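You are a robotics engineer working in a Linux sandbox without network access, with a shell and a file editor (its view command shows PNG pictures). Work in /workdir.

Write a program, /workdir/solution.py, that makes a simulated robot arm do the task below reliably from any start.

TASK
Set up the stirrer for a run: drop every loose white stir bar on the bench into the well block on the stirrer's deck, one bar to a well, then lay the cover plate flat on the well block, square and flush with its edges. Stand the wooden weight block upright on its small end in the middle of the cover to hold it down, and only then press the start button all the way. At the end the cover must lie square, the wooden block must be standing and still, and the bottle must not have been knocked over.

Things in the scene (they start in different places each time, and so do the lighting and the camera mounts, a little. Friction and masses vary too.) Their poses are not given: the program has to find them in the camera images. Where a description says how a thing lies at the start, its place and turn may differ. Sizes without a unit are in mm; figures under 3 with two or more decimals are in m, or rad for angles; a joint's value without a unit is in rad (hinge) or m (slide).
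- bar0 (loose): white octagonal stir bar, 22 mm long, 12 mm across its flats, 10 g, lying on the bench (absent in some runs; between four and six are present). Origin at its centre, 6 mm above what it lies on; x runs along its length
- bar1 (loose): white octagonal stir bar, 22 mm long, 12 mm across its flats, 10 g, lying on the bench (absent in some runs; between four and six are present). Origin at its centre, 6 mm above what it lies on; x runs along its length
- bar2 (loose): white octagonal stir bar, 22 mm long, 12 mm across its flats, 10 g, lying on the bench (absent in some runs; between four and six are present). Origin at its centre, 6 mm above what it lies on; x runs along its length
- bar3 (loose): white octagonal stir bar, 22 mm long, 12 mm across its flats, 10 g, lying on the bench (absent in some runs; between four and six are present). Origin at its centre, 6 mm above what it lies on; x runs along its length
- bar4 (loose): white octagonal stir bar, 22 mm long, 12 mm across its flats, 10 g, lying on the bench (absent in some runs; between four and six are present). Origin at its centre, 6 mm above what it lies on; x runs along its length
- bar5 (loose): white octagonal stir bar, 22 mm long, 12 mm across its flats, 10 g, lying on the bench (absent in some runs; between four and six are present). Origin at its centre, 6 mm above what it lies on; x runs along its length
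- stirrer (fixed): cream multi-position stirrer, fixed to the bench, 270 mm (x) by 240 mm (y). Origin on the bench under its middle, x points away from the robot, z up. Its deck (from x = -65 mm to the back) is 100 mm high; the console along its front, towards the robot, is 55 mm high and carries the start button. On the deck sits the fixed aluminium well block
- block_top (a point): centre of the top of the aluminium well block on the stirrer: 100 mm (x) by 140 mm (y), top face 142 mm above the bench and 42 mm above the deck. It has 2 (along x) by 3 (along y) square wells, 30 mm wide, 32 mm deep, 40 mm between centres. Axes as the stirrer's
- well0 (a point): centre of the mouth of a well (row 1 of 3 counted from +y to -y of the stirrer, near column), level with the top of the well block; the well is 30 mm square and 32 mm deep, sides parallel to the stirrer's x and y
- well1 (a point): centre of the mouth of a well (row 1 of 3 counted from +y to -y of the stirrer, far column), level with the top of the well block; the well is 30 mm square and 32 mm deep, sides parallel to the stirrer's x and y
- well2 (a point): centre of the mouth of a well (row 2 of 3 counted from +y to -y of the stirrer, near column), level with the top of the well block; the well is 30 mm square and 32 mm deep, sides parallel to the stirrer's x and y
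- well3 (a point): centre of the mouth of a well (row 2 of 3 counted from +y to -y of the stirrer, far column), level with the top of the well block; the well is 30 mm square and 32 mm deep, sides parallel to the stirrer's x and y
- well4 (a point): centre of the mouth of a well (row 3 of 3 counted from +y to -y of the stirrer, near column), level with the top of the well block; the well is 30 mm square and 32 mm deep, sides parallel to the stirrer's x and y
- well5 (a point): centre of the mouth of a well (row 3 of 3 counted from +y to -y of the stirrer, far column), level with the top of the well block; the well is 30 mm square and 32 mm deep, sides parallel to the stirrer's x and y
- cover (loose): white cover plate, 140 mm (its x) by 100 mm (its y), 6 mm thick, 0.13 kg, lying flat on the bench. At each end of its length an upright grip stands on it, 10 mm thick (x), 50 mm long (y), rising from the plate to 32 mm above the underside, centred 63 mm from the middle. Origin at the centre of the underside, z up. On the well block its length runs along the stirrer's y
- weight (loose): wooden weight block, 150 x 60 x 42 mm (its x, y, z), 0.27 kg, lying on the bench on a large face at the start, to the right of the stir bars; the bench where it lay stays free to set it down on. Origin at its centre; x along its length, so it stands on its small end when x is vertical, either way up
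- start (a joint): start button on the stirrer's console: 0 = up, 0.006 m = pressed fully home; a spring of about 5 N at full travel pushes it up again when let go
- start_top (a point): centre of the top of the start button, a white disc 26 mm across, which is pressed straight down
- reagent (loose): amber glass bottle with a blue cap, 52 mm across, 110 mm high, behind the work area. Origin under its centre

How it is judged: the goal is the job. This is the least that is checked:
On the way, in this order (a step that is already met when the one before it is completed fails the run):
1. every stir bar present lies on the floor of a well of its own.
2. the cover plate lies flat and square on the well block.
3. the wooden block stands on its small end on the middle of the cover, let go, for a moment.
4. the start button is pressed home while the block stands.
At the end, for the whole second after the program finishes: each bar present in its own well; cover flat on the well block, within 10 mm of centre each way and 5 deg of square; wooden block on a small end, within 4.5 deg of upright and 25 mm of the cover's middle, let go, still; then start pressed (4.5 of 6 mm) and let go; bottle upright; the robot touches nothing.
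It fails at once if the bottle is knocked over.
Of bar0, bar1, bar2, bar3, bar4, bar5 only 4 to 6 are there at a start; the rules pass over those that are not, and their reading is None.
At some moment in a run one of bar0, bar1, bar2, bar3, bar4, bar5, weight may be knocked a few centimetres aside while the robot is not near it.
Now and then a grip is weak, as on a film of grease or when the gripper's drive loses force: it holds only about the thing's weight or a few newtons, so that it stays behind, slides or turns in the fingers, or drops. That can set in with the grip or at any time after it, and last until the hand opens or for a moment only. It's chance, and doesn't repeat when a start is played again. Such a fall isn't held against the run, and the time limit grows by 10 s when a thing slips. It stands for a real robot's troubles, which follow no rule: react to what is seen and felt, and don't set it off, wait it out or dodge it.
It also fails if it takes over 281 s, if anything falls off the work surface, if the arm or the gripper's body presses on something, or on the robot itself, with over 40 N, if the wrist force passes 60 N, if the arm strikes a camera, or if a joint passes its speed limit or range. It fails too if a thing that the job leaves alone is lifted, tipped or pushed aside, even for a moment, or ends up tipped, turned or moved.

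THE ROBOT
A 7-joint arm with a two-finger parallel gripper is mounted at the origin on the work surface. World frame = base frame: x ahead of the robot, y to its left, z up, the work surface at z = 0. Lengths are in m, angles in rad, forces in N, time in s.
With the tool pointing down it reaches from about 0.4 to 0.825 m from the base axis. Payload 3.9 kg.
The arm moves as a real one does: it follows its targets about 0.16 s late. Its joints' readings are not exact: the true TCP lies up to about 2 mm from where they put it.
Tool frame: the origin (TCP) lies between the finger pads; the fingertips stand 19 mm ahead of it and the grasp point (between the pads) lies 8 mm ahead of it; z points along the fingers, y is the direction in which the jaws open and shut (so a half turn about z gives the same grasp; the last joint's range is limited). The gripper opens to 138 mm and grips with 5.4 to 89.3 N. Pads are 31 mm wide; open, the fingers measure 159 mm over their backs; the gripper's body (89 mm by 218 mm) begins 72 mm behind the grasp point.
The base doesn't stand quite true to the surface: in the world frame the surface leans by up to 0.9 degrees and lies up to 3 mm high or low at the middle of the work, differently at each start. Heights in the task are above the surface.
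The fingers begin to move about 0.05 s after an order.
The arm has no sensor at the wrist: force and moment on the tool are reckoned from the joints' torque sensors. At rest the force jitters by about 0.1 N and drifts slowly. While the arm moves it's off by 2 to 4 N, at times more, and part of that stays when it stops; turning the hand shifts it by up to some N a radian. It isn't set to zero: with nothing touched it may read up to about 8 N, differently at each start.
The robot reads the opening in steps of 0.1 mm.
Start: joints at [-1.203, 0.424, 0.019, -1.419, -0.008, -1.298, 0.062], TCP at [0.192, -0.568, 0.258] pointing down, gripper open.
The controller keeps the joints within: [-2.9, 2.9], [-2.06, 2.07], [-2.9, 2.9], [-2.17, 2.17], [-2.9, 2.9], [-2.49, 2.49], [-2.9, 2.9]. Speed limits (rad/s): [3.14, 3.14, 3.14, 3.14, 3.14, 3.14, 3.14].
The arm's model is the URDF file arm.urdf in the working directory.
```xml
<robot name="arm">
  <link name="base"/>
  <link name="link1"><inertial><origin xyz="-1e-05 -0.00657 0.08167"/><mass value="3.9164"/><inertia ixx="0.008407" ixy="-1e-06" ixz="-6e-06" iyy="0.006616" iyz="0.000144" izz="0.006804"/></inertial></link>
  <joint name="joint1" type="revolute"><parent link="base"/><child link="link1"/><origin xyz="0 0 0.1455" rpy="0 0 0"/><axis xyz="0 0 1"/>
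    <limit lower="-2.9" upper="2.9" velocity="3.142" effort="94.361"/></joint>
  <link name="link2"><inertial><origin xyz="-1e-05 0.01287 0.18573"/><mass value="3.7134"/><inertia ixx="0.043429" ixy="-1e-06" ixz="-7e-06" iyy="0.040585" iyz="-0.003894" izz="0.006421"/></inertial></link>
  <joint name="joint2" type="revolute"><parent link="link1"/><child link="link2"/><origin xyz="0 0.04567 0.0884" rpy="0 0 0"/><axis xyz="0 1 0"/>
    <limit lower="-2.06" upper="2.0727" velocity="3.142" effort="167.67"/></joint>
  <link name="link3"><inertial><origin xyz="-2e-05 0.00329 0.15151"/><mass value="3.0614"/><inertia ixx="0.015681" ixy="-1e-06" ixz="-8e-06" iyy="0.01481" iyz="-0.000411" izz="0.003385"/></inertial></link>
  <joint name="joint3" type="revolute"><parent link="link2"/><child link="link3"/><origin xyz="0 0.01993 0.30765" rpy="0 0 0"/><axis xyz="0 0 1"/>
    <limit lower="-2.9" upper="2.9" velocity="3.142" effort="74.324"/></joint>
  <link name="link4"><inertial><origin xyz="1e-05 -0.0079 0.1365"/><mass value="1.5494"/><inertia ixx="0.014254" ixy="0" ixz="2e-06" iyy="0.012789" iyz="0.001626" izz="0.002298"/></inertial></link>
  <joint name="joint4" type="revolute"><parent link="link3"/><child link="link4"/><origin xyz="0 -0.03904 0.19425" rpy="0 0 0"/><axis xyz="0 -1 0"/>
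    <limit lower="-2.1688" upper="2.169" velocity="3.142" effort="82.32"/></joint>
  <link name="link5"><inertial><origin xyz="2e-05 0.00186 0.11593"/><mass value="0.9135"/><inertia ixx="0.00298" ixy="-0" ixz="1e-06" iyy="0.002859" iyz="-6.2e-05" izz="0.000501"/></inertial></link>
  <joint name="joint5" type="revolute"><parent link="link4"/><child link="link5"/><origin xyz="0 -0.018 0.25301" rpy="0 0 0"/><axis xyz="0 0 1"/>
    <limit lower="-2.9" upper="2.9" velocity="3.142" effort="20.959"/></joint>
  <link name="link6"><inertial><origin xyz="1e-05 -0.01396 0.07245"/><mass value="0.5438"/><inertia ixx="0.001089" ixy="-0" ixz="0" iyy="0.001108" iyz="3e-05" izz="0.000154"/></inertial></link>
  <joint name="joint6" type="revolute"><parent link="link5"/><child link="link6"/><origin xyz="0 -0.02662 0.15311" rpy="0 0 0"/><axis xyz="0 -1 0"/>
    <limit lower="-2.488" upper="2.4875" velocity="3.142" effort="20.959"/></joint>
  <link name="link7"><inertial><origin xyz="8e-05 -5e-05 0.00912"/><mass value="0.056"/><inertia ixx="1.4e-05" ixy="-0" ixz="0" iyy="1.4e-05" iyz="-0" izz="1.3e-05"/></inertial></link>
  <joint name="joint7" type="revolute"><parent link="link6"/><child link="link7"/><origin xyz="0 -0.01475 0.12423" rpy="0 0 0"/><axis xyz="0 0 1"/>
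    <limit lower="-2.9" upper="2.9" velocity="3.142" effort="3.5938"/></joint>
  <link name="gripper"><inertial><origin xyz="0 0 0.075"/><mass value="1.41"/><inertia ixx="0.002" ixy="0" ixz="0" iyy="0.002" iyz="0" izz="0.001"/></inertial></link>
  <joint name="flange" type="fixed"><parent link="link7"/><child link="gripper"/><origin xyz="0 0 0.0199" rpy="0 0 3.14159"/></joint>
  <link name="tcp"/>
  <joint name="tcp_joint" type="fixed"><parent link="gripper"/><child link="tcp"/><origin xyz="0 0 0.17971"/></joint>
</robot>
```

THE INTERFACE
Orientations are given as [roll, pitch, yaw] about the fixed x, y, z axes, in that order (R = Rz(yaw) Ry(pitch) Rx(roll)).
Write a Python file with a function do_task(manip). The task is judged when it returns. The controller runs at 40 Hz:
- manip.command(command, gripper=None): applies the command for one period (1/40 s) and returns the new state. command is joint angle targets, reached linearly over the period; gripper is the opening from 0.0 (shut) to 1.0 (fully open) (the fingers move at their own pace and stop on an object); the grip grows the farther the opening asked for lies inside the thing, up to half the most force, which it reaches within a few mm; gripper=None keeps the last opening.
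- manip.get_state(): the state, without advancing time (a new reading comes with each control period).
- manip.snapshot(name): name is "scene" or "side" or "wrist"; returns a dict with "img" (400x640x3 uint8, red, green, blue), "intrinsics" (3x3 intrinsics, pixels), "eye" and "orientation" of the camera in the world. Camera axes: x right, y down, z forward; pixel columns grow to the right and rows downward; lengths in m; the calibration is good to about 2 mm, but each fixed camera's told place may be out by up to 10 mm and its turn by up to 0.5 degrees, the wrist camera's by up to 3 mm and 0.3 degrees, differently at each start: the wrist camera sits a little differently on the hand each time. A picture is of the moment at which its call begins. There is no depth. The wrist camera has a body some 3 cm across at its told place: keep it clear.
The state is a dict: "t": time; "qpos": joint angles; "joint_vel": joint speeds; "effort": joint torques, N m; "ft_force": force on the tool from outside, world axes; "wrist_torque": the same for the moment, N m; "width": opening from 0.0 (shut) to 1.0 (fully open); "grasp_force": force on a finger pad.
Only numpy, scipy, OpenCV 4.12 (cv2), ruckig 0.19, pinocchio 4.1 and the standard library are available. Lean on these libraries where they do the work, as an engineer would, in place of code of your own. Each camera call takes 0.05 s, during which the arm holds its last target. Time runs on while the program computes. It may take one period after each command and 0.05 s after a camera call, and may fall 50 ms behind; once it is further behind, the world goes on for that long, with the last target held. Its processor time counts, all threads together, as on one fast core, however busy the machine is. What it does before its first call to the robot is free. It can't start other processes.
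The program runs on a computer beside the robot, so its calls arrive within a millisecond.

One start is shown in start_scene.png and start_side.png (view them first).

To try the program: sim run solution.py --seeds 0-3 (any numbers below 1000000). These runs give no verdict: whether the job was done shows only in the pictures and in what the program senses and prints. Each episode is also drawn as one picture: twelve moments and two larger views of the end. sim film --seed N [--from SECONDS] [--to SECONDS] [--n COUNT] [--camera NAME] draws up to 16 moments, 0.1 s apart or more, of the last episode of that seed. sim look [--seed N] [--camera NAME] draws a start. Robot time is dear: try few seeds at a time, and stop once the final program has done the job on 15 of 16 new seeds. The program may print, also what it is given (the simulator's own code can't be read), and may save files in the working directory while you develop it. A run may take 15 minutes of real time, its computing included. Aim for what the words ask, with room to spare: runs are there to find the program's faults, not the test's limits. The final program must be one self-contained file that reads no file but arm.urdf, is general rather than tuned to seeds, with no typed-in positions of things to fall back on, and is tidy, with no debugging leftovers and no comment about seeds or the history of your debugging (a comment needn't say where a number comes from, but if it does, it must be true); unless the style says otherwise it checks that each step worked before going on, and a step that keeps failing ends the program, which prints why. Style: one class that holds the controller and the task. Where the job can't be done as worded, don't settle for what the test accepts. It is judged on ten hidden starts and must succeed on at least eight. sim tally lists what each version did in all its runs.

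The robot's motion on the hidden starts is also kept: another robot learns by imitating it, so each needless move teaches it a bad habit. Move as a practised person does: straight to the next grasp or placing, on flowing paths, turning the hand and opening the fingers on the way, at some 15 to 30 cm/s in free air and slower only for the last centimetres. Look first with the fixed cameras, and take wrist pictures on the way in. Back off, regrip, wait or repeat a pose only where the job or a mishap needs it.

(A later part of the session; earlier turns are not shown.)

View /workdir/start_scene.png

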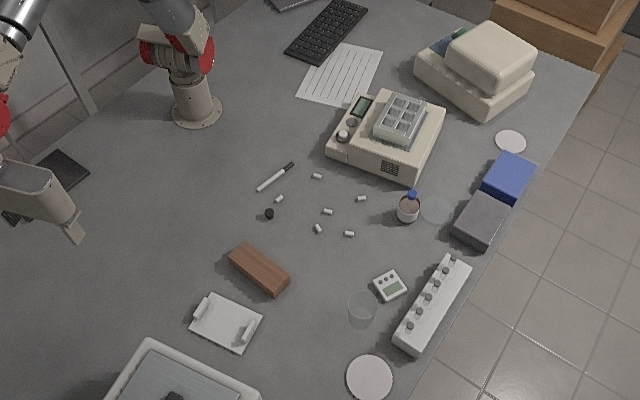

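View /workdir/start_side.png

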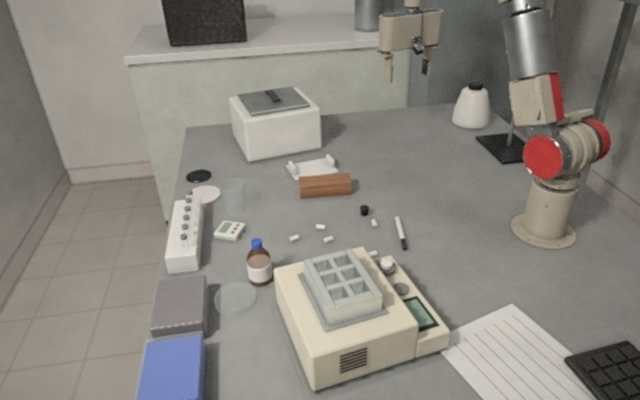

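```bash
cd /workdir && sed -n 520,1079p tail.py
```

```bash
cd /workdir && cat head.py
```

```bash
cd /workdir && sim film --seed 124 --from 25.4 --to 27.9 --n 16 --camera scene; sim film --seed 124 --from 26.3 --to 27.9 --n 16 --camera wrist
```

```text

    def route_to_bar(self, grasp, drop):
        self.opening = grasp.opening
        self.route(grasp.pose - (0, 0, grasp.feel, 0, 0), self.obstacles(bar=grasp.bar), drop=drop + grasp.feel,
                   last=0.004 + 1.6 * grasp.feel if grasp.feel else 0.01, speed=CREEP if grasp.feel else EASE)

    def see_bar(self, view, known):
        """The bar as a wrist picture shows it, also if knocked aside; as known if it is hidden; None if it is gone."""
        if not on_bench(known):
            self.update_strays(view)
        self.update_bars(view, close=True)
        bar = min(self.bars, key=lambda T: apart(T, known), default=None)
        if bar is known and on_bench(bar):
            self.forget(bar)
            gone = in_sight(hide(view, self.shapes(), 5), apply(bar, BAR * 2)) == 1
            spotted = self.spot_bar(view, bar[:3, 3], 0.22 if gone else 0.06)
            if gone and spotted is None:
                return None
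            bar = known if spotted is None else spotted
            self.bars.append(bar)
        return bar

    def fetch_bar(self, grasp):
        self.route_to_bar(grasp, 0.065 if np.linalg.norm(grasp.pose[:2] - self.path[-1, :2]) > 0.1 else 0.1)
        if trouble := self.check_well():
            return trouble
        height = 0.15 if self.scene_error is None else 0.099
        for _ in range(5):
            self.play_to_view(apply(grasp.bar, BAR * 2), height)
            view = self.look("wrist")
            self.see_bottle(view)
            bar = self.see_bar(view, grasp.bar)
            if bar is None:
                self.phantoms.append(grasp.bar)
                self.search_bar(grasp.centre)
                return "the bar is not where it seemed to be"
            old, grasp = grasp, self.plan_bar_grasp(bar, like=grasp)
            if grasp is None or grasp.room < -0.004:
                self.halt()
                return "there is no room for the hand"
            change = grasp.pose - old.pose
            if np.linalg.norm(change * (1, 1, 0, 0.06, 0.06)) > (0.028 if height > 0.04 else 0.014):
                self.halt()
                self.route_to_bar(grasp, 0.1)
                height = 0.099
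                continue
            self.opening = grasp.opening
            self.stroke(change, 0.12)
            if height == 0.04 or (bar is not old.bar and apart(view.hand, bar) < 0.09 and not grasp.pose[4]):
                break
            height = 0.04   # seen poorly or not at all: it shows between the fingers on the way down
            self.play(alarm=lambda: self.path[0, 2] - self.path[-1, 2] < 0.06)
        if self.land(7) and not self.feel_floor(grasp, view):
            return "the hand met something on the way down"
        return self.take_bar(grasp)

    def take_bar(self, grasp):
        self.forget(grasp.bar)
        inside = apply(np.linalg.inv(self.hand_frame()), grasp.centre) * (1, 0, 1)
        if not self.grip(0.009, 0.027):
            self.phantoms.append(grasp.bar)
            trouble = "the fingers missed the bar"
        elif not self.drop_bar(inside, up_axis(grasp.bar) == 0):
            trouble = "the bar slipped"
        else:
            return None
        place = self.hand_frame()[:3, 3]
        self.dropped = True
        self.halt()
        self.release(0.014)
        self.search_bar(place)
        return trouble

    def feel_floor(self, grasp, view):
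        """Learn from where the fingers touched down, and ease off; False if the bar cannot be lying that high."""
        hand = self.hand_frame()
        floor = apply(hand, FINGER)[:, 2].min()
        rise = floor + 0.006 - grasp.centre[2]
        expected = abs(rise) < 0.004 + grasp.feel
        ray = grasp.centre - view.T[:3, 3]
        grasp.centre = grasp.centre + ray * rise / ray[2]
        if not expected:
            tips = apply(hand, box((0, self.width + 0.02, 0), (0, 0, TIP)))
            self.clutter += [np.r_[tip[:2], 0, 0, 0, 0.002, floor] for tip in tips]
            self.stroke((0, 0, 0.0025 if rise < 0.02 else 0.04), HOIST)
            self.settle()
            return rise < 0.02
        if floor < 0.03:
            self.note_height(len(self.heights), grasp.centre, floor, 0.0005)
        self.stroke((0, 0, 0.0015), CREEP)
        return True

    def drop_bar(self, inside, on_end):
        """Carry the bar, held at the given place in the tool frame, to a free well and let it go."""
        well = self.free_well()
        start = self.path[-1]
        tilt = start[4] - np.copysign(0.7, start[4]) * on_end   # a bar taken on end is leant over, to fall flat

        def goal(turn):
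            pose = np.array([0, 0, 0, yaw_of(self.block) + turn, tilt])
            place, T = apply(self.block, WELLS[well]), tool_frame(pose)
            pose[:3] = place - apply(T, inside)
            pose[2] = place[2] + 0.003 - apply(T, FINGER)[:, 2].min()
            return pose

        def effort(turn):
            """Turning the camera away from the wells, or leaning the hand out beyond the stirrer, counts extra."""
            way = np.linspace(np.r_[start[:2], 0.17, start[3:]], goal(turn), 9)
            return self.joint_rate(way) + 3 * (turn < 0) + 8 * max(0, tilt * turn)

        def lost():
            return self.width < 0.008

        turn = min((turn for turn in (0, np.pi / 2, -np.pi / 2) if self.reachable(goal(turn))), key=effort, default=None)
        if turn is None:
            raise RuntimeError("the well is out of reach")
        self.route(goal(turn), self.obstacles(), drop=0.012, last=0.006)
        if not self.play_to_view(apply(self.block, WELLS), 0.017, lost):
            return False
        view = self.look("wrist", [BAR * 1.5 + inside])
        self.see_block(view)
        if "block" not in self.heights:
            self.settle(0.002, lost)
            self.see_block(self.look("wrist", [BAR * 1.5 + inside]))
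        self.stroke(goal(turn) - self.path[-1], EASE)
        self.tick()
        self.see_wells(view)
        self.land(7, lost)
        if lost():
            return False
        self.release(0.012)
        self.filled[well], self.sightings[well], self.unchecked_well = True, [], well
        self.stroke((0, 0, 0.016), HOIST)
        self.watch_bench()
        return True

    def check_well(self):
        """On the way from a well, see that the bar lies in it; the same picture shows what the bottle hid."""
        well, self.unchecked_well = self.unchecked_well, None
        if well is None:
            return None
        self.play_to_view(apply(self.block, WELLS[well] + shell(box((0.024, 0.024, 0)), 0.008)), 0.1, within=0.05)
        view = self.look("wrist")
        self.update_bars(view, close=True)
        self.tick()
        if self.see_wells(view)[well] < FULL_WELL:
            known = len(self.bars)
            self.update_strays(view)
            if len(self.bars) > known:
                self.halt()
                return "the bar missed its well"
        return None

    def search_bar(self, place):
        """Look for a bar that was lost at a place: on the bench there, on the stirrer and in the wells."""
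        count = len(self.bars) + self.filled.sum()
        self.newcomers = []
        yaw = self.path[0, 3]
        bench = [(np.r_[place[:2] - back * np.array([np.cos(yaw), np.sin(yaw)]), 0], yaw) for back in (0, 0.09)]
        stirrer = [(apply(self.block, (x, y, -0.03)), yaw_of(self.block)) for x, y in ((-0.02, -0.08), (-0.09, 0), (0.03, 0.07))]
        stops = stirrer + bench if apart(frame(place), self.block) < 0.17 else bench + stirrer[:2] * self.dropped
        for k, stop in enumerate(stops):
            self.hover(*stop)
            view = self.look("wrist")
            self.watch_bench()
            self.update_bars(view, close=True)
            self.see_block(view)
            self.update_strays(view)
            scores = np.where(self.filled, 0, np.nan_to_num(self.see_wells(view)))
            if len(self.bars) + self.filled.sum() > count:
                break
            if (bar := self.spot_bar(view, place, 0.3)) is not None:
                self.bars.append(bar)
                break
            if self.dropped and scores.max() > FULL_WELL * max(2 - k / 2, 1):
                self.filled[np.argmax(scores)] = True
                break
        else:
            print("A bar is nowhere to be seen; going on without it.")
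        self.newcomers = []

    # ------------------------------------------------------------ the cover and the weight

    def close_on(self, grasp):
        """Steer the approach to a corrected grasp and grip there; returns what went wrong, if anything."""
        self.opening = grasp.opening
        self.stroke(grasp.pose - self.path[-1], 0.12)
        if self.land(8) and self.path[0, 2] > grasp.pose[2] + 0.006:
            return "the hand met something on the way down"
        if not self.grip(grasp.thickness - 0.003, grasp.thickness + 0.003):
            self.release(0.02)
            return "the fingers did not close on it squarely"
        return None

    def lost(self):
        return abs(self.width - self.held_width) > 0.003

    def lift(self, plan):
        """Plan and start a carry. If the grip gives way early on, put the thing back and grip again; False if it is lost."""
        start, thickness = self.path[-1].copy(), self.held_width
        for _ in range(3):
            plan()
            height, weak = min(start[2] + 0.06, self.path[:, 2].max() - 0.001), 0
            while weak < 3 and not self.lost():
                if self.path[0, 2] > height:
                    return True
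                self.tick()
                weak = weak + 1 if self.state["grasp_force"] < WEAK_GRIP else 0
            self.halt()
            if self.lost():
                break
            print(f"{self.state['t']:.1f} s: the grip is weak, gripping again")
            self.stroke(start - self.path[-1], EASE)
            self.land(4, self.lost, 0.1)
            self.release(0.012)
            self.stroke(start - self.path[-1], EASE)
            self.settle()
            if not self.grip(thickness - 0.003, thickness + 0.003):
                break
        self.release(0.025)
        return False

    def see_held(self, image, parts, guesses, sigma, reaches):
        """A wrist picture in the tool frame, and the frame of the held thing in it, if one of the guesses leads to it."""
        view = self.look("wrist")
        view.T = np.linalg.inv(view.hand) @ view.T
        fits = []
        for guess in guesses:
            fits.append(fit_edges(view, getattr(view, image), outline(view, guess, parts, 6), guess, sigma, reaches))
            if fits[-1][1] > 0.65:
                break
        T, share = max(fits, key=lambda fit: fit[1])
        return view, T if share > 0.5 else None

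    def set_down(self, zone=0.035):
        """Lower the held thing until it is felt to rest, and let go; False if it slipped out before."""
        if not self.lost() and not self.land(4.5, self.lost, zone) and not self.lost():
            self.stroke((0, 0, -0.01), CREEP)
            self.land(4.5, self.lost)
        rests = not self.lost()
        if not rests:
            self.halt()
        self.release(0.022)
        return rests

    def over_block(self):
        """Look down on the well block from above the height of a standing weight."""
        self.hover(apply(self.block, (-0.02, 0, 0.05)), yaw_of(self.block))
        return self.look("wrist")

    def plan_cover_grasp(self, like=None):
        """By one of the cover's grips, preferring the one nearer the robot and the least turning."""
        grasps = []
        for end, side, height, opening in itertools.product((-1, 1), (-1, 1), (0.011, 0.016), (0.042, 0.028)):
            place = apply(self.cover, (end * GRIP_X, 0, height + TIP))
            bearing = bearing_of(place)
            yaw = bearing + wrap(yaw_of(self.cover) + side * np.pi / 2 - bearing)
            cost = 0.04 * np.hypot(*place[:2]) + 0.001 * abs(yaw - bearing) + 0.4 * height - 0.2 * opening
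            if like is not None:
                cost += 0.1 * np.linalg.norm(np.r_[place, yaw, 0] - like.pose)
            grasps.append(SimpleNamespace(pose=np.r_[place, yaw, 0], opening=opening, thickness=0.01, cost=cost))
        return self.choose(grasps, self.obstacles("cover"))

    def lay_cover(self):
        if on_bench(self.cover):
            self.cover[2, 3] = self.bench_z(self.cover[:2, 3])
        grasp = self.plan_cover_grasp()
        if grasp is None:
            raise RuntimeError("the cover is out of reach")
        self.opening = grasp.opening
        again = np.linalg.norm(grasp.pose[:2] - self.path[-1, :2]) < 0.15
        if again:
            self.hover(self.cover[:3, 3], grasp.pose[3])
        self.route(grasp.pose, self.obstacles())
        if trouble := self.check_well():
            return trouble
        if on_bench(self.cover) and not again and self.free_well() is not None:
            self.play_to_view(apply(self.weight, WEIGHT * (1.3, 2.2, 0)), 0.14)
            self.update_bars(self.look("wrist"), close=True)
            if self.bars:
                self.halt()
                return "there is another bar"
        if self.filled.sum() < 4:
            raise RuntimeError(f"only {self.filled.sum()} bars were found")
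        self.play_to_view(apply(self.cover, shell(COVER[0], 0.05)), 0.099)
        T = search_cover(self.look("wrist"), self.cover, 0.24, range(-6, 7, 3))
        if T is None:
            self.locate_cover()
            return "the cover is not where it seemed to be"
        self.cover = T
        if trouble := self.close_on(self.plan_cover_grasp(like=grasp) or grasp):
            return trouble
        held = np.linalg.inv(self.hand_frame()) @ self.cover
        return self.carry_cover(frame((held[0, 3], GRIP_X * np.sign(held[1, 3]), held[2, 3]), np.pi / 2, 0, np.pi))

    def carry_cover(self, held):
        def goal():
            poses = [pose_of(self.block @ frame((0, 0, -0.004), side * np.pi / 2) @ np.linalg.inv(held)) for side in (-1, 1)]
            return min(poses, key=lambda pose: abs(pose[3] - yaw_of(self.block)))

        load = [apply(held, shell(part, 0.025)) for part in COVER]
        if not self.lift(lambda: self.route(goal(), self.obstacles("cover"), load, 0.03, speed=CREEP)):
            return "the cover stayed behind"
        if self.play_to_view(apply(self.block, WELLS), 1, self.lost):
            T = self.see_held("grey", [(PLATE[0][0], 0)], [held], [0.005] + [1e-4] * 5, (14, 8, 4, 2, 2))[1]
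            held = held if T is None else T
            self.stroke(goal() - self.path[-1], EASE)
        if not self.set_down():
            self.locate_cover()
            return "the cover slipped"
        T = self.hand_frame() @ held
        self.cover = frame((*T[:2, 3], self.block[2, 3]), yaw_of(T))
        self.stroke((0, 0, 0.04), HOIST)
        self.play(LAG + 8)
        view = self.look("wrist")
        self.tick()
        T, share = fit_cover(view, self.cover)
        if share > 0.6 and self.flush(T):
            self.cover = T
        else:
            self.locate_cover()
        self.covered = self.flush(self.cover)
        return None if self.covered else "the cover does not lie flush"

    def flush(self, cover):
        local = np.linalg.inv(self.block) @ cover
        return np.abs(local[:3, 3]).max() < 0.0065 and abs(wrap(yaw_of(local) - np.pi / 2, np.pi)) < 0.055

    def locate_cover(self):
        """Find a cover that has gone astray: on the well block, or else on the bench."""
        view = self.over_block()
        bare = fit_resting(view, view.grey, MOUTHS, self.block, (2, 2))[1] > 0.7
        self.cover = None if bare else search_cover(view, self.block, 0.32, range(58, 123, 4))
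        if self.cover is None:
            self.cover = self.find_cover(hide(self.look("scene"), self.shapes(), 3), self.bench_patch())
        if self.cover is None:
            raise RuntimeError("the cover lies nowhere flat and in sight")

    def plan_weight_grasp(self, like=None):
        """From above: near its middle if it lies, by its top end if it stands."""
        T, up = self.weight, up_axis(self.weight)
        top = apply(T, WEIGHT)[:, 2].max()
        bearing = bearing_of(T[:2, 3])
        grasps = []
        for axis in (1, 2) if up == 0 else (0,):
            yaw = bearing + wrap(bearing_of(T[:2, axis]) - bearing, np.pi)
            thickness = WEIGHT_SIZE[3 - up - axis]
            places = (0,) if up == 0 else (-0.006, 0.002, -0.02, -0.035)
            for along, depth, gap in itertools.product(places, (0.032, 0.02), (0.03, 0.02, 0.012)):
                pose = np.r_[T[:2, 3] + along * np.array([np.cos(yaw), np.sin(yaw)]), top - depth + TIP, yaw, 0]
                cost = 0.12 * abs(along + 0.006) + 0.3 * (0.032 - depth) + 0.2 * (0.03 - gap)
                cost += 0.001 * abs(yaw - bearing) if like is None else 0.01 * abs(yaw - like.pose[3])
                grasps.append(SimpleNamespace(pose=pose, opening=thickness + gap, thickness=thickness, cost=cost))
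        return self.choose(grasps, self.obstacles("weight"), 0.008)

    def move_weight(self):
        """Grip the weight, to stand it on the cover or, if the cover must be laid again, to take it off."""
        self.watch_bench()
        rest = RESTS[up_axis(self.weight)]
        if self.weight[2, 3] < rest[1] + 0.02:
            self.weight[2, 3] = self.bench_z(self.weight[:2, 3]) + rest[1]
        grasp = self.plan_weight_grasp()
        if grasp is None:
            raise RuntimeError("the weight is out of reach")
        self.opening = grasp.opening
        self.route(grasp.pose, self.obstacles(), drop=0.07 if apart(self.weight, self.hand_frame()) > 0.2 else 0.1)
        self.play_to_view(apply(self.weight, WEIGHT), 0.099)
        view = self.look("wrist")
        guesses = [self.weight, find_weight(view, self.weight[2, 3] - rest[1], [rest])]
        T, share = max((fit_resting(view, view.warm, [(WEIGHT, 1)], T, (24, 16, 8, 4, 2, 2)) for T in guesses if T is not None),
                       key=lambda fit: fit[1])
        if share < 0.5:
            self.locate_weight()
            return "the weight is not where it seemed to be"
        self.weight, old = T, grasp
        grasp = self.plan_weight_grasp(like=grasp) or grasp
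        if length_of(grasp.pose - old.pose) > 0.04:
            self.halt()
            return "the weight has moved"
        if self.covered and T[2, 3] > BLOCK_HEIGHT:
            self.check_cover(view)
        if trouble := self.close_on(grasp):
            self.locate_weight()
            return trouble
        centre = apply(np.linalg.inv(self.hand_frame()), T[:3, 3]) * (1, 0, 1)
        held = frame(centre, 0, -np.pi / 2 * (up_axis(T) == 0), np.pi / 2 * (grasp.thickness < 0.05))
        return self.stand_weight(held) if self.covered else self.put_weight_aside(held)

    def stand_weight(self, held):
        """Turn the weight upright on the way, with the hand swinging in from the open side, and set it on the cover."""
        self.scene_error = self.block_seen - self.block[:3, 3]   # from now on the scene camera is to be true here
        lying = up_axis(held) != 0
        turn = -np.pi / 2 if lying else np.pi / 2 * np.clip(np.round((self.path[-1, 3] - yaw_of(self.block)) / (np.pi / 2)), -1, 1)

        def goal():
            pose = np.array([0, 0, 0, yaw_of(self.block) + turn, np.pi / 2 - np.arctan2(held[2, 0], held[0, 0])])
            pose[:3] = apply(self.cover, (0, 0, 0.006 + 0.075 - 0.004)) - apply(tool_frame(pose), held[:3, 3])
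            return pose

        def plan():
            load = shell(box(WEIGHT_SIZE + (slide, 0, 0), (slide / 2, 0, 0)), 0.03)
            self.route(goal(), self.obstacles("weight"), [apply(held, load)], 0.025 + slide, 0.012 + slide, CREEP)

        slide = 0.0
        if not self.lift(plan):
            return "the weight stayed behind"
        for distance in (0.17, 0.05) if lying else ():
            self.play(alarm=lambda: self.lost() or np.linalg.norm(self.path[0, :2] - self.path[-1, :2]) < distance)
            if self.lost():
                break
            guesses = [frame(pitch=-sag) @ held for sag in (0, 0.25, 0.5, 0.75)]
            view, T = self.see_held("warm", [(WEIGHT, 1)], guesses, (0.003, 0.0005, 0.005, 0.002, 0.1, 0.002), (16, 8, 4, 2, 2))
            moved = T is not None and (abs(T[2, 3] - held[2, 3]) > 0.009 or T[:3, 0] @ held[:3, 0] < np.cos(0.04))
            held = T if moved else held
            face = held[:3, 3] - RESTS[up_axis(self.weight)][1] * np.cross(held[:3, 0], (0, 1, 0))
            beyond = project(view, face + 0.082 * held[:3, 0] + box((0, 0.024, 0)))
            slid = not slide and sample(wood_mask(view), beyond).all()
            if moved or slid:
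                slide = max(slide, 0.06 * slid)   # how far it slid is out of sight, so the landing is felt for
                self.halt()
                plan()
        return self.set_weight_down(held, 0.035 + slide, True)

    def set_weight_down(self, held, zone, on_cover):
        rests = self.set_down(zone)
        self.weight = self.hand_frame() @ held
        if not rests:
            self.locate_weight()
            return "the weight slipped"
        self.weighted, self.pressed = on_cover, False
        hand = self.hand_frame()
        self.stroke(-(0.07 + 0.04 * abs(np.sin(self.path[-1, 4]))) * hand[:3, 2], HOIST)
        self.play(alarm=lambda: np.linalg.norm(self.hand_frame()[:3, 3] - hand[:3, 3]) > 0.036)
        return None

    def rescue_weight(self):
        """Take a weight that leans on something by its upper half, and put it down squarely."""
        T = self.weight
        jaws = 1 + np.argmin(np.abs(T[2, 1:3]))
        bearing = bearing_of(T[:2, 3])
        top = apply(T, WEIGHT)[:, 2].max()
        grasps = []
        for along, rise, gap, turn in itertools.product((0, 0.02, 0.04, 0.055), (0.007, 0.017), (0.034, 0.02), (1, -1)):
            yaw = bearing + wrap(bearing_of(T[:2, jaws]) + turn * np.pi / 2 - bearing)
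            pose = np.r_[T[:3, 3] + along * np.sign(T[2, 0]) * T[:3, 0] + (0, 0, rise), yaw, 0]
            cost = 0.05 * along + 0.3 * rise - 0.2 * gap + 0.001 * abs(yaw - bearing)
            if top - pose[2] < 0.055:
                grasps.append(SimpleNamespace(pose=pose, opening=WEIGHT_SIZE[jaws] + gap, thickness=WEIGHT_SIZE[jaws], cost=cost))
        grasp = self.choose(grasps, self.obstacles("weight"), 0.008)
        if grasp is None:
            raise RuntimeError("the weight is out of reach")
        self.opening = grasp.opening
        self.route(grasp.pose, self.obstacles(), last=0.04, speed=0.04)
        if trouble := self.close_on(grasp):
            self.locate_weight()
            return trouble
        held = np.linalg.inv(self.hand_frame()) @ T
        pitch = wrap(-np.arctan2(held[2, 0], held[0, 0]), np.pi)
        return self.put_weight_aside(frame(held[:3, 3] * (1, 0, 1), 0, pitch, np.pi / 2 * (jaws == 2)))

    def put_weight_aside(self, held):
        """Set the held weight down where it lay at first, lying or standing, whichever takes less tilt."""
        pose = np.r_[self.spare[:2, 3], 0, wrap(yaw_of(self.spare), np.pi), -wrap(np.arctan2(held[2, 0], held[0, 0]), np.pi / 2)]
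        corners = apply(tool_frame(pose) @ held, WEIGHT)
        pose[:3] += np.r_[pose[:2] - corners[:, :2].mean(0), self.bench_z(pose) - 0.005 - corners[:, 2].min()]
        load = [apply(held, shell(WEIGHT, 0.03))]
        if not self.lift(lambda: self.route(pose, self.obstacles("weight"), load, 0.04, 0.015, CREEP)):
            return "the weight stayed behind"
        return self.set_weight_down(held, 0.035, False)

    def locate_weight(self):
        """Find a weight that has gone astray: roughly with the fixed cameras, then closely from above it."""
        first = self.over_block()
        bottle = [apply(self.bottle, BOTTLE)]
        scene, side = hide(self.look("scene"), bottle, 3), hide(self.look("side"), bottle, 3)
        wood = cv2.blur(np.float32(wood_mask(side)), (15, 15))
        floors = self.block[2, 3] + np.array([-0.042, 0.006, 0.032, -BLOCK_HEIGHT])
        options = [T for view in (scene, first) for floor in floors if (T := find_weight(view, floor)) is not None]
        if not options:
            raise RuntimeError("the weight is not to be seen")
        self.weight = max(options, key=lambda T: sample(wood, project(side, apply(T, WEIGHT * 0.6))).mean())
        self.hover(self.weight[:3, 3] + (0.01, 0, 0.06), bearing_of(self.weight[:2, 3]))
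        T = find_fallen_weight(hide(self.look("wrist"), bottle, 3), [hide(first, bottle, 3), scene, side])
        if T is not None and leans(T):
            self.weight = T
        elif T is not None:
            rest, height = RESTS[up_axis(T)]
            floor = floors[np.argmin(np.abs(T[2, 3] - height - floors))]
            heading = bearing_of(T[:2, 1]) - np.pi / 2 if up_axis(T) == 0 else yaw_of(T)
            self.weight = frame((*T[:2, 3], floor + height), heading) @ rest
        if self.covered:
            self.check_cover(first)

    def check_cover(self, view):
        """See that the weight has not shifted the cover."""
        T = search_cover(hide(view, [apply(self.weight, WEIGHT * 1.1)], 4), self.cover, 0.26, range(-18, 19, 3))
        if T is not None:
            self.cover, self.covered = T, self.flush(T)

    def check_weight(self):
        """See with the scene camera that the weight stands on the middle of the cover."""
        view = hide(self.look("scene"), [apply(self.bottle, BOTTLE)], 3)
        self.tick()
        T = find_weight(view, self.cover[2, 3] + 0.006, RESTS[:1])
        if T is not None and apart(T, self.cover) < 0.014:
            return None
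        self.halt()
        self.weighted = False
        if T is not None and apart(T, self.cover) < 0.07:
            self.weight = T
        else:
            self.locate_weight()
        return "the weight does not stand on the middle of the cover"

    # ------------------------------------------------------------ the button

    def find_button(self, view, step):
        """Score and frame of the white disc on the console."""
        console = self.block @ frame((STIRRER[0][:, 0].mean(), 0, BUTTON_HEIGHT - BLOCK_HEIGHT))
        return search_flat([view], BUTTON, (console, (0.06, 0.24)), [0], step)

    def press_start(self):
        def goal():
            return np.r_[self.button[:3, 3] + (0, 0, TIP - 0.013), yaw_of(self.block), 0]

        self.opening = 0.0
        self.route(goal(), self.obstacles(), last=0.019, speed=0.02)
        self.play_to_view(apply(self.button, ring(0.022)), 0.09)
        score, T = self.find_button(self.look("wrist"), 0.001)
        if score > 0.4:
            self.button = T
            self.stroke(goal() - self.path[-1], 0.15)
        self.play(6)
        if trouble := self.check_weight():
            return trouble
        self.play(alarm=lambda: self.path[0, 2] - self.path[-1, 2] < 0.022)
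        rest = np.mean(self.history, axis=0)[0]
        touched = []

        def home():
            if self.state["grasp_force"] > 0.3:
                touched.append(self.history[-1][1])
            return np.mean(self.history[-2:], axis=0)[0] - rest > 9

        self.pressed = not self.settle(alarm=home)
        self.path = self.path[:1].copy()
        self.path[0, 2] = self.history[-1][1] - 0.0003
        self.play(3)
        travel = max(touched, default=0) - self.history[-1][1]
        self.pressed &= travel > 0.0048
        self.stroke((0, 0, 0.045), HOIST)
        self.settle(0.003)
        return self.check_weight() if self.pressed else "the button did not go home"


def do_task(manip):
    try:
        StirrerSetup(manip).run()
    except RuntimeError as reason:
        print("Stopped:", reason)
```

```text
"""Set up the stirrer: bars into the wells, cover on the block, weight on the cover, press start.

A hand pose is (x, y, z, yaw, tilt), tilt being the turn about the jaw axis away from straight down.
Things are 4x4 frames; the stirrer's parts are given in the frame of the well block's top.
"""
import itertools
from collections import Counter
from types import SimpleNamespace

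import cv2
import numpy as np
import pinocchio as pin
import ruckig
from scipy import fft, signal

cv2.setNumThreads(1)


# ---------------------------------------------------------------- geometry

def frame(xyz=(0, 0, 0), yaw=0.0, pitch=0.0, roll=0.0):
    T = np.eye(4)
    T[:3, :3] = pin.rpy.rpyToMatrix(float(roll), float(pitch), float(yaw))
    T[:3, 3] = xyz
    return T


def tool_frame(pose):
    return frame(pose[:3], pose[3], pose[4], np.pi)


def pose_of(T):
    _, tilt, yaw = pin.rpy.matrixToRpy(T[:3, :3] * (1, -1, -1))
    return np.r_[T[:3, 3], yaw, tilt]


def apply(T, points):
    return np.asarray(points) @ T[:3, :3].T + T[:3, 3]


def yaw_of(T):
    return np.arctan2(T[1, 0], T[0, 0])


def bearing_of(place):
    return np.arctan2(place[1], place[0])


def wrap(angle, period=2 * np.pi):
    return (angle + period / 2) % period - period / 2


def apart(A, B):
    """Level distance between two frames."""
    return np.linalg.norm(A[:2, 3] - B[:2, 3])


def near(T, others, distance):
    return any(apart(T, other) < distance for other in others)


def on_bench(T):
    return T[2, 3] < 0.03


def up_axis(T):
    return np.argmax(np.abs(T[2, :3]))


def leans(T):
    return np.abs(T[2, :3]).max() < np.cos(0.15)


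def length_of(delta):
    """Length of a change of pose, with a turn counted by the way the gripper's body travels."""
    return max(np.linalg.norm(delta[:3]), 0.18 * abs(delta[3]), 0.27 * abs(delta[4]), 1e-5)


def curve(progress, delta, bow):
    """Points of a displacement that bows out by the given vector halfway."""
    return progress[:, None] * (delta + 4 * (1 - progress[:, None]) * bow)


def box(size, centre=(0, 0, 0)):
    """Corners of a box; a size of zero gives a flat one."""
    return np.unique(np.array(list(itertools.product((-0.5, 0.5), repeat=3))) * size + centre, axis=0)


def shell(corners, spacing):
    """Points over the surface of a box."""
    low, high = corners.min(0), corners.max(0)
    axes = [np.linspace(a, b, int(n) + 1) for a, b, n in zip(low, high, np.ceil((high - low) / spacing))]
    points = np.array(list(itertools.product(*axes)))
    return points[np.any((points == low) | (points == high), axis=1)]


def ring(radius, z=0.0, n=16):
    angle = np.arange(n) * 2 * np.pi / n
    return np.c_[radius * np.cos(angle), radius * np.sin(angle), np.full(n, z)]


def prism(corners):
    """Upright obstacle (x, y, yaw, half length, half width, rounding, top) around some points."""
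    (x, y), (a, b), angle = cv2.minAreaRect(np.float32(corners[:, :2] * 1000))
    return np.array([x / 1000, y / 1000, np.radians(angle), a / 2000, b / 2000, 0, corners[:, 2].max()])


def corners_of(obstacle):
    x, y, yaw, a, b, _, top = obstacle
    return apply(frame((x, y, top / 2), yaw), box((2 * a, 2 * b, top)))


def gaps(points, prisms):
    """Signed distances of each point beside and above each upright obstacle."""
    x, y, yaw, a, b, rounding, top = np.asarray(prisms, np.float32).T[:, :, None]
    px, py, pz = np.asarray(points, np.float32).T
    u = np.abs((px - x) * np.cos(yaw) + (py - y) * np.sin(yaw)) - a
    v = np.abs((py - y) * np.cos(yaw) - (px - x) * np.sin(yaw)) - b
    return np.sqrt(np.maximum(u, 0) ** 2 + np.maximum(v, 0) ** 2) + np.minimum(np.maximum(u, v), 0) - rounding, pz - top


# ---------------------------------------------------------------- the robot and the things

DT = 1 / 40
LAG = 6                                     # control periods by which the arm trails its targets
ARM_JOINTS = [0, 1, 3, 4, 5, 6]             # the third joint stays still, which keeps the elbow up
JOINT_RANGE = np.array([2.9, 2.06, 2.9, 2.17, 2.9, 2.49, 2.9]) - 0.03
JOINT_SPEED, JOINT_STEP = 1.8, 2.5 * DT     # as planned, and the most that one period may ask
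CRUISE, HOIST, EASE, CREEP = 0.25, 0.17, 0.06, 0.025   # speeds: across, up or down, on arrival, into contact
ACCELERATION, JERK = 0.65, 3.2
STROKE = 0.138
WEAK_GRIP = 30                              # pad force below which a grip is failing
TIP = 0.019
BODY = box((0.091, 0.218, 0.11), (-0.0175, 0, -0.119))   # it stands out more on the side away from the camera
HAND = np.vstack([shell(BODY[BODY[:, 2] > -0.1], (0.023, 0.013, 1)), shell(BODY, (0.1, 0.028, 0.037)),
                  box((0.034, 0.034, 0.034), (0.069, -0.003, -0.158))])
FINGER = box((0.031, 0.011, 0.083), (0, 0, TIP - 0.0415))
FINGER_POINTS = np.array(list(itertools.product((-0.0155, 0, 0.0155), (-0.0055, 0.0055), (TIP, -0.005, -0.035))))

# A pattern is a list of convex parts, each marked as lighter (1) or darker (-1) than its ground, or as either (0).
PAD_FACES = [(box((0.03, 0, 0.024), (0, y, 0.0065)), -1) for y in (-0.0686, 0.0698)]
BLOCK_HEIGHT = 0.142
WELLS = np.array([(x, y, 0.0) for y in (0.04, 0.0, -0.04) for x in (0.02, -0.02)])   # in the order they are filled
MOUTHS = [(box((0.03, 0.03, 0), centre), -1) for centre in WELLS]
STIRRER = [box((0.07, 0.24, 0.055), (-0.135, 0, -0.1145)), box((0.2, 0.24, 0.1), (0, 0, -0.092)),
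           box((0.1, 0.14, 0.042), (0, 0, -0.021))]      # console, deck, well block
FULL_WELL = 3.5                             # lead in score over the empty wells that shows a bar
BUTTON = [(ring(0.013, n=12), 1)]
BUTTON_HEIGHT = 0.076
BAR = box((0.022, 0.012, 0.012))
STANCES = ([(tilt, 0) for tilt in (0, 0.25, -0.25, 0.45, -0.45, 0.62, -0.62)],    # tilt and shift of the hand at a bar
           [(0, 0.012), (0, -0.012), (0.14, 0.014), (-0.14, -0.014)])             # for one that lies against something
PLATE = [(box((0.14, 0.1, 0), (0, 0, 0.006)), 1)]
GRIP_X = 0.063
COVER = [box((0.14, 0.1, 0.006), (0, 0, 0.003))] + [box((0.01, 0.05, 0.026), (x, 0, 0.019)) for x in (-GRIP_X, GRIP_X)]
WEIGHT_SIZE = np.array([0.15, 0.06, 0.042])
WEIGHT = box(WEIGHT_SIZE)
RESTS = [(frame(pitch=np.pi / 2), 0.075), (frame(roll=np.pi / 2), 0.03), (frame(), 0.021)]   # x, y or z upright
BOTTLE = np.vstack([ring(0.026), ring(0.026, 0.08), ring(0.014, 0.11)])
BEAKER_RADIUS, BEAKER_HEIGHT = 0.0315, 0.085
BENCH_CENTRE, BENCH_SIZE = np.array([0.575, 0.0]), (0.65, 1.2)   # the part of the bench within reach
BENCH = (frame((*BENCH_CENTRE, 0)), BENCH_SIZE)


# ---------------------------------------------------------------- vision

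def make_view(shot):
    """A picture as maps of brightness, whiteness, warmth (red against blue) and redness, with its camera."""
    red, green, blue = (channel.astype(np.float32) for channel in cv2.split(shot["img"]))
    roll, pitch, yaw = shot["orientation"]
    return SimpleNamespace(grey=(red + green + blue) / 3, white=np.minimum(np.minimum(red, green), blue),
                           warm=(red - blue) / (red + blue + 20) * 255, red=(red - green) / (red + green + 20) * 255,
                           K=np.asarray(shot["intrinsics"]), T=frame(shot["eye"], yaw, pitch, roll),
                           free=np.full(red.shape, 255, np.uint8))


def changed(view, **fields):
    return SimpleNamespace(**{**vars(view), **fields})


def project(view, points):
    local = (np.asarray(points) - view.T[:3, 3]) @ view.T[:3, :3] @ view.K.T
    return local[..., :2] / np.maximum(local[..., 2:], 1e-3)


def sample(image, pixels):
    pixels = np.asarray(pixels, np.float32)
    return cv2.remap(image, pixels.reshape(-1, pixels.shape[-2], 2), None, cv2.INTER_LINEAR).reshape(pixels.shape[:-1])


def in_sight(view, points):
    """Share of the points that the view shows."""
    return np.mean(sample(view.free, project(view, points)) == 255)


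def hide(view, shapes, margin=2):
    """A copy of the view in which the given convex shapes are marked as not to be looked at."""
    free = view.free.copy()
    for corners in shapes:
        if np.min((corners - view.T[:3, 3]) @ view.T[:3, 2]) > 0.01:
            hull = cv2.convexHull(np.round(project(view, corners)).astype(np.int32))
            cv2.fillConvexPoly(free, hull, 0)
            cv2.polylines(free, [hull], True, 0, 2 * margin)
    return changed(view, free=free)


def rectify(view, image, patch, z, step):
    """The image redrawn on a flat patch (frame, size) raised by z, and the map from its pixels to places."""
    plane, size = patch
    n = np.round(np.asarray(size) / step).astype(int)
    grid = plane @ np.array([[step, 0, step * (1 - n[0]) / 2], [0, step, step * (1 - n[1]) / 2], [0, 0, z], [0, 0, 1]])
    H = view.K @ (np.linalg.inv(view.T) @ grid)[:3]
    return cv2.warpPerspective(image, H, tuple(n.tolist()), flags=cv2.INTER_LINEAR | cv2.WARP_INVERSE_MAP), grid[:3]


def square(size, step):
    return np.ones((int(size / step) | 1,) * 2, np.uint8)


def gradient(image):
    return (cv2.Sobel(image, cv2.CV_32F, 1, 0) + 1j * cv2.Sobel(image, cv2.CV_32F, 0, 1)) / 8


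def search_flat(views, parts, patch, degrees, step, blur=0.5):
    """Score and frame of the best match of a flat pattern on a patch, by edge direction in all the views."""
    z, sign = parts[0][0][0, 2], parts[0][1]
    spectra = []
    for view in views:
        image, grid = rectify(view, view.white, patch, z, step)
        g = gradient(cv2.GaussianBlur(np.log(image + 20), (0, 0), blur))
        spectra.append(fft.fft2(g / (np.abs(g) + 0.04) * (rectify(view, view.free, patch, z, step)[0] == 255)))
    half = int(max(np.hypot(*corners[:, :2].T).max() for corners, _ in parts) / step) + 2
    best = (-np.inf, None)
    for yaw in np.radians(degrees):
        fine = np.zeros((8 * half + 4,) * 2, np.uint8)
        for corners, _ in parts:
            pixels = 4 * (apply(frame(yaw=yaw), corners)[:, :2] / step + half) + 2
            cv2.fillConvexPoly(fine, cv2.convexHull(np.int32(pixels)), 255)
        pattern = gradient(cv2.resize(fine, None, fx=0.25, fy=0.25, interpolation=cv2.INTER_AREA)) * sign
        pattern = fft.fft2(pattern / np.abs(pattern).sum(), image.shape).conj()
        scores = [fft.ifft2(spectrum * pattern).real.astype(np.float32) for spectrum in spectra]
        total = (scores[0] + sum(cv2.dilate(score, square(0.05, step)) for score in scores[1:])) / len(views)
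        _, top, _, (u, v) = cv2.minMaxLoc(total[:-2 * half, :-2 * half])
        if top > best[0]:
            best = (top, frame(grid @ (u + half, v + half, 1) - (0, 0, z), yaw_of(patch[0]) + yaw))
    return best


def outline(view, T, parts, spacing):
    """Points along the silhouette of each convex part, their outward normals in the image, and the parts' marks."""
    points, normals, signs = [], [], []
    for corners, sign in parts:
        pixels = project(view, apply(T, corners))
        order = cv2.convexHull(np.float32(pixels), returnPoints=False).ravel()
        for i, j in zip(order, np.roll(order, -1)):
            edge = pixels[j] - pixels[i]
            length = np.hypot(*edge) + 1e-9
            n = int(np.clip(length / spacing + 0.5, 1, 30))
            along = 0.04 + 0.92 * (np.arange(n)[:, None] + 0.5) / n
            points.append(corners[i] + along * (corners[j] - corners[i]))
            normals.append(np.tile([edge[1] / length, -edge[0] / length], (n, 1)))
            signs.append(np.full(n, sign))
    return np.vstack(points), np.vstack(normals), np.concatenate(signs)


def fit_edges(view, image, model, T0, sigma, reaches, floor=2.0, bevel=0.5):
    """Shift and turn a frame, as far as sigma allows on each axis, to lay its outline on the image's edges.

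    Edges are sought within each of the reaches in turn, and may all lie in or out by about bevel (both in pixels).
    Returns the frame and the share of the visible outline that the image bears out.
    """
    T, swell = T0.copy(), 0.0
    prior = np.diag(1 / np.square([*sigma, bevel]))
    points, normals, signs = model
    M = view.K @ view.T[:3, :3].T
    sideways = normals[:, None, ::-1] * (1, -1)
    for reach in reaches:
        pixels = project(view, apply(T, points)) + swell * normals
        steps = np.arange(-reach - 1, reach + 1.1, 0.5)
        lines = pixels[:, None] + steps[:, None] * normals[:, None]
        profile = (sample(image, lines - sideways) + sample(image, lines) + sample(image, lines + sideways)) / 3
        slope = profile[:, :-2] - profile[:, 2:]
        slope = np.where(signs[:, None] == 0, np.abs(slope), slope * signs[:, None])
        best = np.argmax((slope * np.exp(-0.3 * (steps[1:-1] / reach) ** 2))[:, 1:-1], axis=1) + 1
        before, peak, after = (slope[np.arange(len(best)), best + k] for k in (-1, 0, 1))
        shown = sample(view.free, lines).min(axis=1) == 255
        found = shown & (peak > floor) & (peak >= before) & (peak >= after)
        offset = steps[best + 1] + 0.25 * (before - after) / np.minimum(before - 2 * peak + after, -1e-6)
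        edges = pixels + np.where(found, offset, 0)[:, None] * normals
        for tightness in (1.0, 0.5, 0.25):
            world = apply(T, points)
            now = project(view, world)
            depth = (world - view.T[:3, 3]) @ M[2]
            gain = (normals @ M[:2] - np.sum(normals * now, 1)[:, None] * M[2]) / depth[:, None]
            J = np.c_[gain, np.cross(world - T[:3, 3], gain), np.ones(len(points))]
            error = np.sum((edges - now) * normals, 1) - swell
            weight = found / (1 + (error / (tightness * reach)) ** 2)
            moved = np.r_[T[:3, 3] - T0[:3, 3], pin.log3(T[:3, :3] @ T0[:3, :3].T), swell]
            step = np.linalg.solve(J.T @ (weight[:, None] * J) + prior, J.T @ (weight * error) - prior @ moved)
            T[:3, 3] += step[:3]
            T[:3, :3] = pin.exp3(step[3:6]) @ T[:3, :3]
            swell += step[6]
    return T, np.sum(found & (np.abs(error) < 1.2)) / max(shown.sum(), len(shown) / 3)


def fit_resting(view, image, parts, T, reaches, rise=1e-4, lean=1e-4):
    """Fit a thing that rests on something; rise and lean say how unsure its height and its level are."""
    model = outline(view, T, parts, min(2 + reaches[0] / 2, 6))
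    return fit_edges(view, image, model, T, (0.01, 0.01, rise, lean, lean, 0.2), reaches)


def untinted(view):
    """The view with its whiteness dimmed where it is warm, which sets the white cover off from the cream deck."""
    return changed(view, white=view.white * (1 - np.clip(cv2.blur(view.warm, (3, 3)), 0, 25) / 50))


def fit_cover(view, T, reaches=(8, 6, 4, 2, 2)):
    """Fit the cover by those edges of its plate that the grips leave in sight."""
    view = hide(untinted(view), [apply(T, grip) for grip in COVER[1:]], 4)
    return fit_resting(view, view.white, PLATE, T, reaches)


def search_cover(view, guess, size, degrees):
    """The cover in a wrist picture that shows most of it, if it lies about as the given frame does."""
    score, T = search_flat([untinted(view)], PLATE, (guess, (size, size)), degrees, 0.0025, 1.0)
    T, share = fit_cover(view, T)
    return T if score > 0.33 and share > 0.5 else None


def find_cap(views, patch, step):
    """Strength and place of the bottle's cap: the small blue spot on which the views agree."""
    maps = []
    for view in views:
        warm, grid = rectify(view, view.warm, patch, 0.107, step)
        blue = np.clip(-warm, -5, 60)
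        blue -= cv2.morphologyEx(blue, cv2.MORPH_OPEN, square(0.05, step))
        maps.append(cv2.GaussianBlur(blue, (0, 0), 0.008 / step))
    total = maps[0] + sum(cv2.dilate(other, square(0.05, step)) for other in maps[1:])
    _, top, _, (u, v) = cv2.minMaxLoc(total)
    return top / len(views), frame(grid @ (u, v, 1) - (0, 0, 0.107))


def find_beakers(view, step=0.002):
    """The likeliest places of a glass beaker, which shows only as the faint ring of its rim."""
    image, grid = rectify(view, view.grey, BENCH, BEAKER_HEIGHT, step)
    g = gradient(cv2.GaussianBlur(image, (0, 0), 0.6))
    direction = g ** 2 / (np.abs(g) ** 2 + 1) * (rectify(view, view.free, BENCH, BEAKER_HEIGHT, step)[0] == 255)
    direction[cv2.dilate(np.abs(g), square(0.006, step)) > 8] = 0
    n = int(BEAKER_RADIUS / step) + 4
    v, u = np.mgrid[-n:n + 1, -n:n + 1]
    band = np.exp(-(np.hypot(u, v) - BEAKER_RADIUS / step) ** 2 / 3)
    score = np.float32(signal.fftconvolve(direction, band * np.exp(-2j * np.arctan2(v, u)) / band.sum(), "same").real)
    peaks = np.argwhere((score > max(0.25, 0.8 * score.max())) & (score >= cv2.dilate(score, square(0.08, step))))
    return [frame(grid @ (u, v, 1) - (0, 0, BEAKER_HEIGHT)) for v, u in peaks]


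def find_clutter(view, step=0.002):
    """Outlines of the small white or black things on the bench."""
    image, grid = rectify(view, view.white, BENCH, 0.008, step)
    ground = cv2.medianBlur(np.uint8(image), int(0.11 / step) | 1) + 1.0
    odd = ((image > 1.3 * ground) | (image < 0.5 * ground)) & (rectify(view, view.free, BENCH, 0.008, step)[0] == 255)
    odd = cv2.morphologyEx(np.uint8(odd), cv2.MORPH_CLOSE, square(0.006, step))
    contours = cv2.findContours(odd, cv2.RETR_EXTERNAL, cv2.CHAIN_APPROX_SIMPLE)[0]
    return [np.c_[c[:, 0], np.ones(len(c))] @ grid.T for c in contours if 1e-4 < cv2.contourArea(c) * step ** 2 < 6e-3]


def find_bars(view, patch, step, on_end):
    """Frames of the bar-sized white spots on a patch, with those of bars that stand on end if asked for."""
    image, grid = rectify(view, view.white, patch, 0.009, step)
    free = rectify(view, view.free, patch, 0.009, step)[0] == 255
    ground = cv2.medianBlur(np.uint8(image), int(0.045 / step) | 1)
    smooth = cv2.GaussianBlur(image, (0, 0), 0.003 / step)
    peaks = (smooth > 1.11 * ground + 4) & free & (smooth >= cv2.dilate(smooth, square(0.016, step)))
    n = int(0.027 / step)
    bars = []
    for (v, u), level in itertools.product(np.argwhere(peaks[n:-n, n:-n]) + n, (0.55, 0.3)):
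        window = np.s_[v - n:v + n + 1, u - n:u + n + 1]
        white = np.uint8(image[window] > (1 - level) * ground[v, u] + level * smooth[v, u]) & free[window]
        labels = cv2.connectedComponents(white, connectivity=4)[1]
        spot = labels == labels[n, n]
        if not white[n, n] or spot.sum() < 8 or not free[window][cv2.dilate(np.uint8(spot), square(3, 1)) > 0].all():
            continue
        pixels = np.argwhere(spot)[:, ::-1]
        spread, axes = np.linalg.eigh(np.cov(pixels.T) * step ** 2)
        width, length = np.sqrt(12 * np.abs(spread))
        place = grid @ (*(pixels.mean(0) + (u - n, v - n)), 1) - (0, 0, 0.003)
        lies = 0.018 < length < 0.029 and 0.005 < width < min(0.016, 0.72 * length)
        stands = on_end and 0.009 < width < 0.016 and length < 0.018
        T = frame(place, yaw_of(patch[0]) + bearing_of(axes[:, 1]), 1.5 * stands)
        alone = white.sum() - spot.sum() < 0.15 * white.size
        if (lies or stands) and alone and not near(T, bars, 0.01):
            bars.append(T)
    return bars


def find_touching_bar(view, patch, step=0.001):
    """The likeliest bar on a patch, or None; it may lie against something, as only three sides need show darker."""
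    light = np.log(view.white + 10)
    best, T = 0.22, None
    for yaw in np.radians(range(0, 180, 10)):
        turned = (patch[0] @ frame(yaw=yaw), patch[1])
        image, grid = rectify(view, light, turned, 0.008, step)
        hidden = rectify(view, view.free, turned, 0.008, step)[0] < 255
        inside = cv2.blur(np.where(hidden, image - 0.5, image), (19, 7))
        steps = []
        for size, axis, within, beyond in (((3, 7), 1, 7, 14), ((17, 3), 0, 2, 8)):
            strip = cv2.blur(np.where(hidden, 6, image), size)
            steps += [np.minimum(inside, np.roll(strip, sign * within, axis)) - np.roll(strip, sign * beyond, axis)
                      for sign in (-1, 1)]
        steps = np.clip(steps, 0, 0.6)
        third = np.maximum(np.minimum(steps[:2].min(0), steps[2:].max(0)), np.minimum(steps[:2].max(0), steps[2:].min(0)))
        _, top, _, (u, v) = cv2.minMaxLoc(np.minimum(steps.mean(0), 1.5 * third)[15:-15, 15:-15])
        if top > best:
            best, T = top, frame(grid @ (u + 15, v + 15, 1) - (0, 0, 0.002), yaw_of(turned[0]))
    if T is None:
        return None
    T, share = fit_resting(view, view.white, [(BAR * (1, 1, 0.4), 1)], T, (3, 2, 2))
    return T if share > 0.58 else None


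def tint_map(view, block):
    """How much warmer in colour each pixel is than the metal of the well block; NaN if none of that shows."""
    warm = cv2.blur(view.warm, (5, 5))
    rims = project(view, apply(block, list(itertools.product((-0.042, 0, 0.042), np.linspace(-0.06, 0.06, 13), [0]))))
    metal = sample(warm, rims)[sample(view.free, rims) == 255]
    return warm - np.float32(np.median(metal) if len(metal) else np.nan)


def find_strays(view, block, step=0.001):
    """Frames of bars on the stirrer: bright spots with a bar's outline, whose tint lies between metal and cream."""
    tint = tint_map(view, block)
    fits = []
    for k, part in enumerate(STIRRER):
        top = (block @ frame((*part.mean(0)[:2], part[:, 2].max())), np.ptp(part, axis=0)[:2] - 0.01)
        clear = hide(view, [apply(block, higher) for higher in STIRRER[k + 1:]], 1)
        image, grid = rectify(view, np.where(clear.free, tint, np.float32(20)), top, 0.007, step)
        for least in (1.5,) if part is STIRRER[-1] else (-4, -2, -0.5, 1.5):
            spots = cv2.morphologyEx(np.uint8((image > least) & (image < 7)), cv2.MORPH_OPEN,
                                     cv2.getStructuringElement(cv2.MORPH_ELLIPSE, (7, 7)))
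            for contour in cv2.findContours(spots, cv2.RETR_EXTERNAL, cv2.CHAIN_APPROX_SIMPLE)[0]:
                (u, v), (a, b), angle = cv2.minAreaRect(contour)
                width, length = step * min(a, b), step * max(a, b)
                T = frame(grid @ (u, v, 1), yaw_of(block) + np.radians(angle + 90 * (b > a)), 1.5 * (length < 0.015))
                in_well = np.abs(apply(np.linalg.inv(block), T[:3, 3]) - WELLS)[:, :2].max(1).min() < 0.017
                if not (0.007 < width < 0.018 and length < 0.03) or in_well or in_sight(view, apply(T, BAR * 1.2)) < 1:
                    continue
                inner, outer = (np.median(sample(view.white, project(view, T[:3, 3] + ring(r)))) for r in (0.003, 0.017))
                shape = BAR * (1, 1, 0.4) if up_axis(T) else np.vstack([ring(0.0065, z, 8)[:, ::-1] for z in (-0.015, 0.007)])
                if inner > 1.04 * outer:
                    fits.append(fit_resting(view, view.grey, [(shape, 0)], T, (4, 3, 2)))
    bars = []
    for T, share in sorted(fits, key=lambda fit: -fit[1]):
        if share > 0.6 and not near(T, bars, 0.012):
            bars.append(T)
    return bars


def well_scores(view, block):
    """For each well, how much its floor shows a bar's sharp edges and warmer tint; NaN if too little of it shows."""
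    across = np.linspace(-0.0135, 0.0135, 24)
    floor = np.array(list(itertools.product(across, across, [-0.024])))
    eye = apply(np.linalg.inv(block), view.T[:3, 3])
    tint = tint_map(view, block)
    edges = np.float32(np.abs(gradient(cv2.GaussianBlur(np.log(view.grey + 10), (0, 0), 1.2))))
    scores = np.full(len(WELLS), np.nan)
    for k, well in enumerate(WELLS):
        at_mouth = floor + (eye - well - floor) * 0.024 / (eye[2] + 0.024)
        pixels = project(view, apply(block, well + floor))
        shown = (np.abs(at_mouth[:, :2]).max(1) < 0.013) & (sample(view.free, pixels) == 255)
        if shown.mean() > 0.35:
            scores[k] = np.percentile(100 * sample(edges, pixels)[shown], 92) + np.percentile(2 * sample(tint, pixels)[shown], 88)
    return scores


def wood_mask(view):
    wood = np.uint8((cv2.blur(view.red, (3, 3)) > 18) & (cv2.blur(view.warm, (3, 3)) > 28)) & view.free
    return cv2.morphologyEx(wood, cv2.MORPH_CLOSE, square(5, 1))


def wood_blobs(view):
    """The wood-coloured patches of a picture, each with its outline, its area and the ray through its middle."""
    for contour in cv2.findContours(wood_mask(view), cv2.RETR_EXTERNAL, cv2.CHAIN_APPROX_SIMPLE)[0]:
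        hull = np.float32(cv2.convexHull(contour))
        m = cv2.moments(hull)
        if m["m00"] > 300:
            ray = view.T[:3, :3] @ np.linalg.solve(view.K, (m["m10"] / m["m00"], m["m01"] / m["m00"], 1))
            yield SimpleNamespace(hull=hull, area=m["m00"], ray=ray)


def overlap(view, T, blob):
    """Intersection over union of a patch and the weight's silhouette."""
    hull = cv2.convexHull(np.float32(project(view, apply(T, WEIGHT))))
    common = cv2.intersectConvexConvex(hull, blob.hull)[0]
    return common / (cv2.contourArea(hull) + blob.area - common)


def find_weight(view, floor, rests=RESTS, reaches=(3, 2, 2)):
    """The weight resting at a given height, in the way that best explains a wood-coloured patch; None if none does."""
    best, found = 0.65, None
    for blob, (rest, height) in itertools.product(wood_blobs(view), rests):
        centre = view.T[:3, 3] + blob.ray * (floor + height - view.T[2, 3]) / blob.ray[2]
        for yaw in np.radians(range(-90, 90, 5)) if 0.3 < np.hypot(*centre[:2]) < 0.9 else ():
            T = frame(centre, yaw) @ rest
            if (share := overlap(view, T, blob)) > best:
                best, found = share, T
    return None if found is None else fit_resting(view, view.warm, [(WEIGHT, 1)], found, reaches)[0]


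def find_fallen_weight(view, others):
    """The weight, however it lies or leans, from a close picture of all of it and others that settle the doubts."""
    blob = max(wood_blobs(view), key=lambda blob: blob.area, default=None)
    if blob is None:
        return None
    others = [(other, list(wood_blobs(other))) for other in others]

    def score(T):
        return 3 * overlap(view, T, blob) + sum(max((overlap(v, T, b) for b in blobs), default=0) for v, blobs in others)

    guesses = []
    for turn in itertools.product(*(np.radians(r) for r in (range(0, 180, 12), range(-75, 91, 15), range(0, 180, 30)))):
        T = frame(view.T[:3, 3] + 0.35 * blob.ray, *turn)
        area = cv2.contourArea(cv2.convexHull(np.float32(project(view, apply(T, WEIGHT)))))
        T[:3, 3] = view.T[:3, 3] + 0.35 * np.sqrt(area / blob.area) * blob.ray
        guesses.append(T)
    fits = [fit_edges(view, view.warm, outline(view, T, [(WEIGHT, 1)], 6), T, [0.02] * 3 + [0.15] * 3, (16, 8, 4, 2, 2))[0]
            for T in sorted(guesses, key=score)[-8:]]
    T = max(fits, key=score)
    return T if overlap(view, T, blob) > 0.75 else None
```

```text
picture: /workdir/pics/part_8_124.png
picture: /workdir/pics/part_9_124.png
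```

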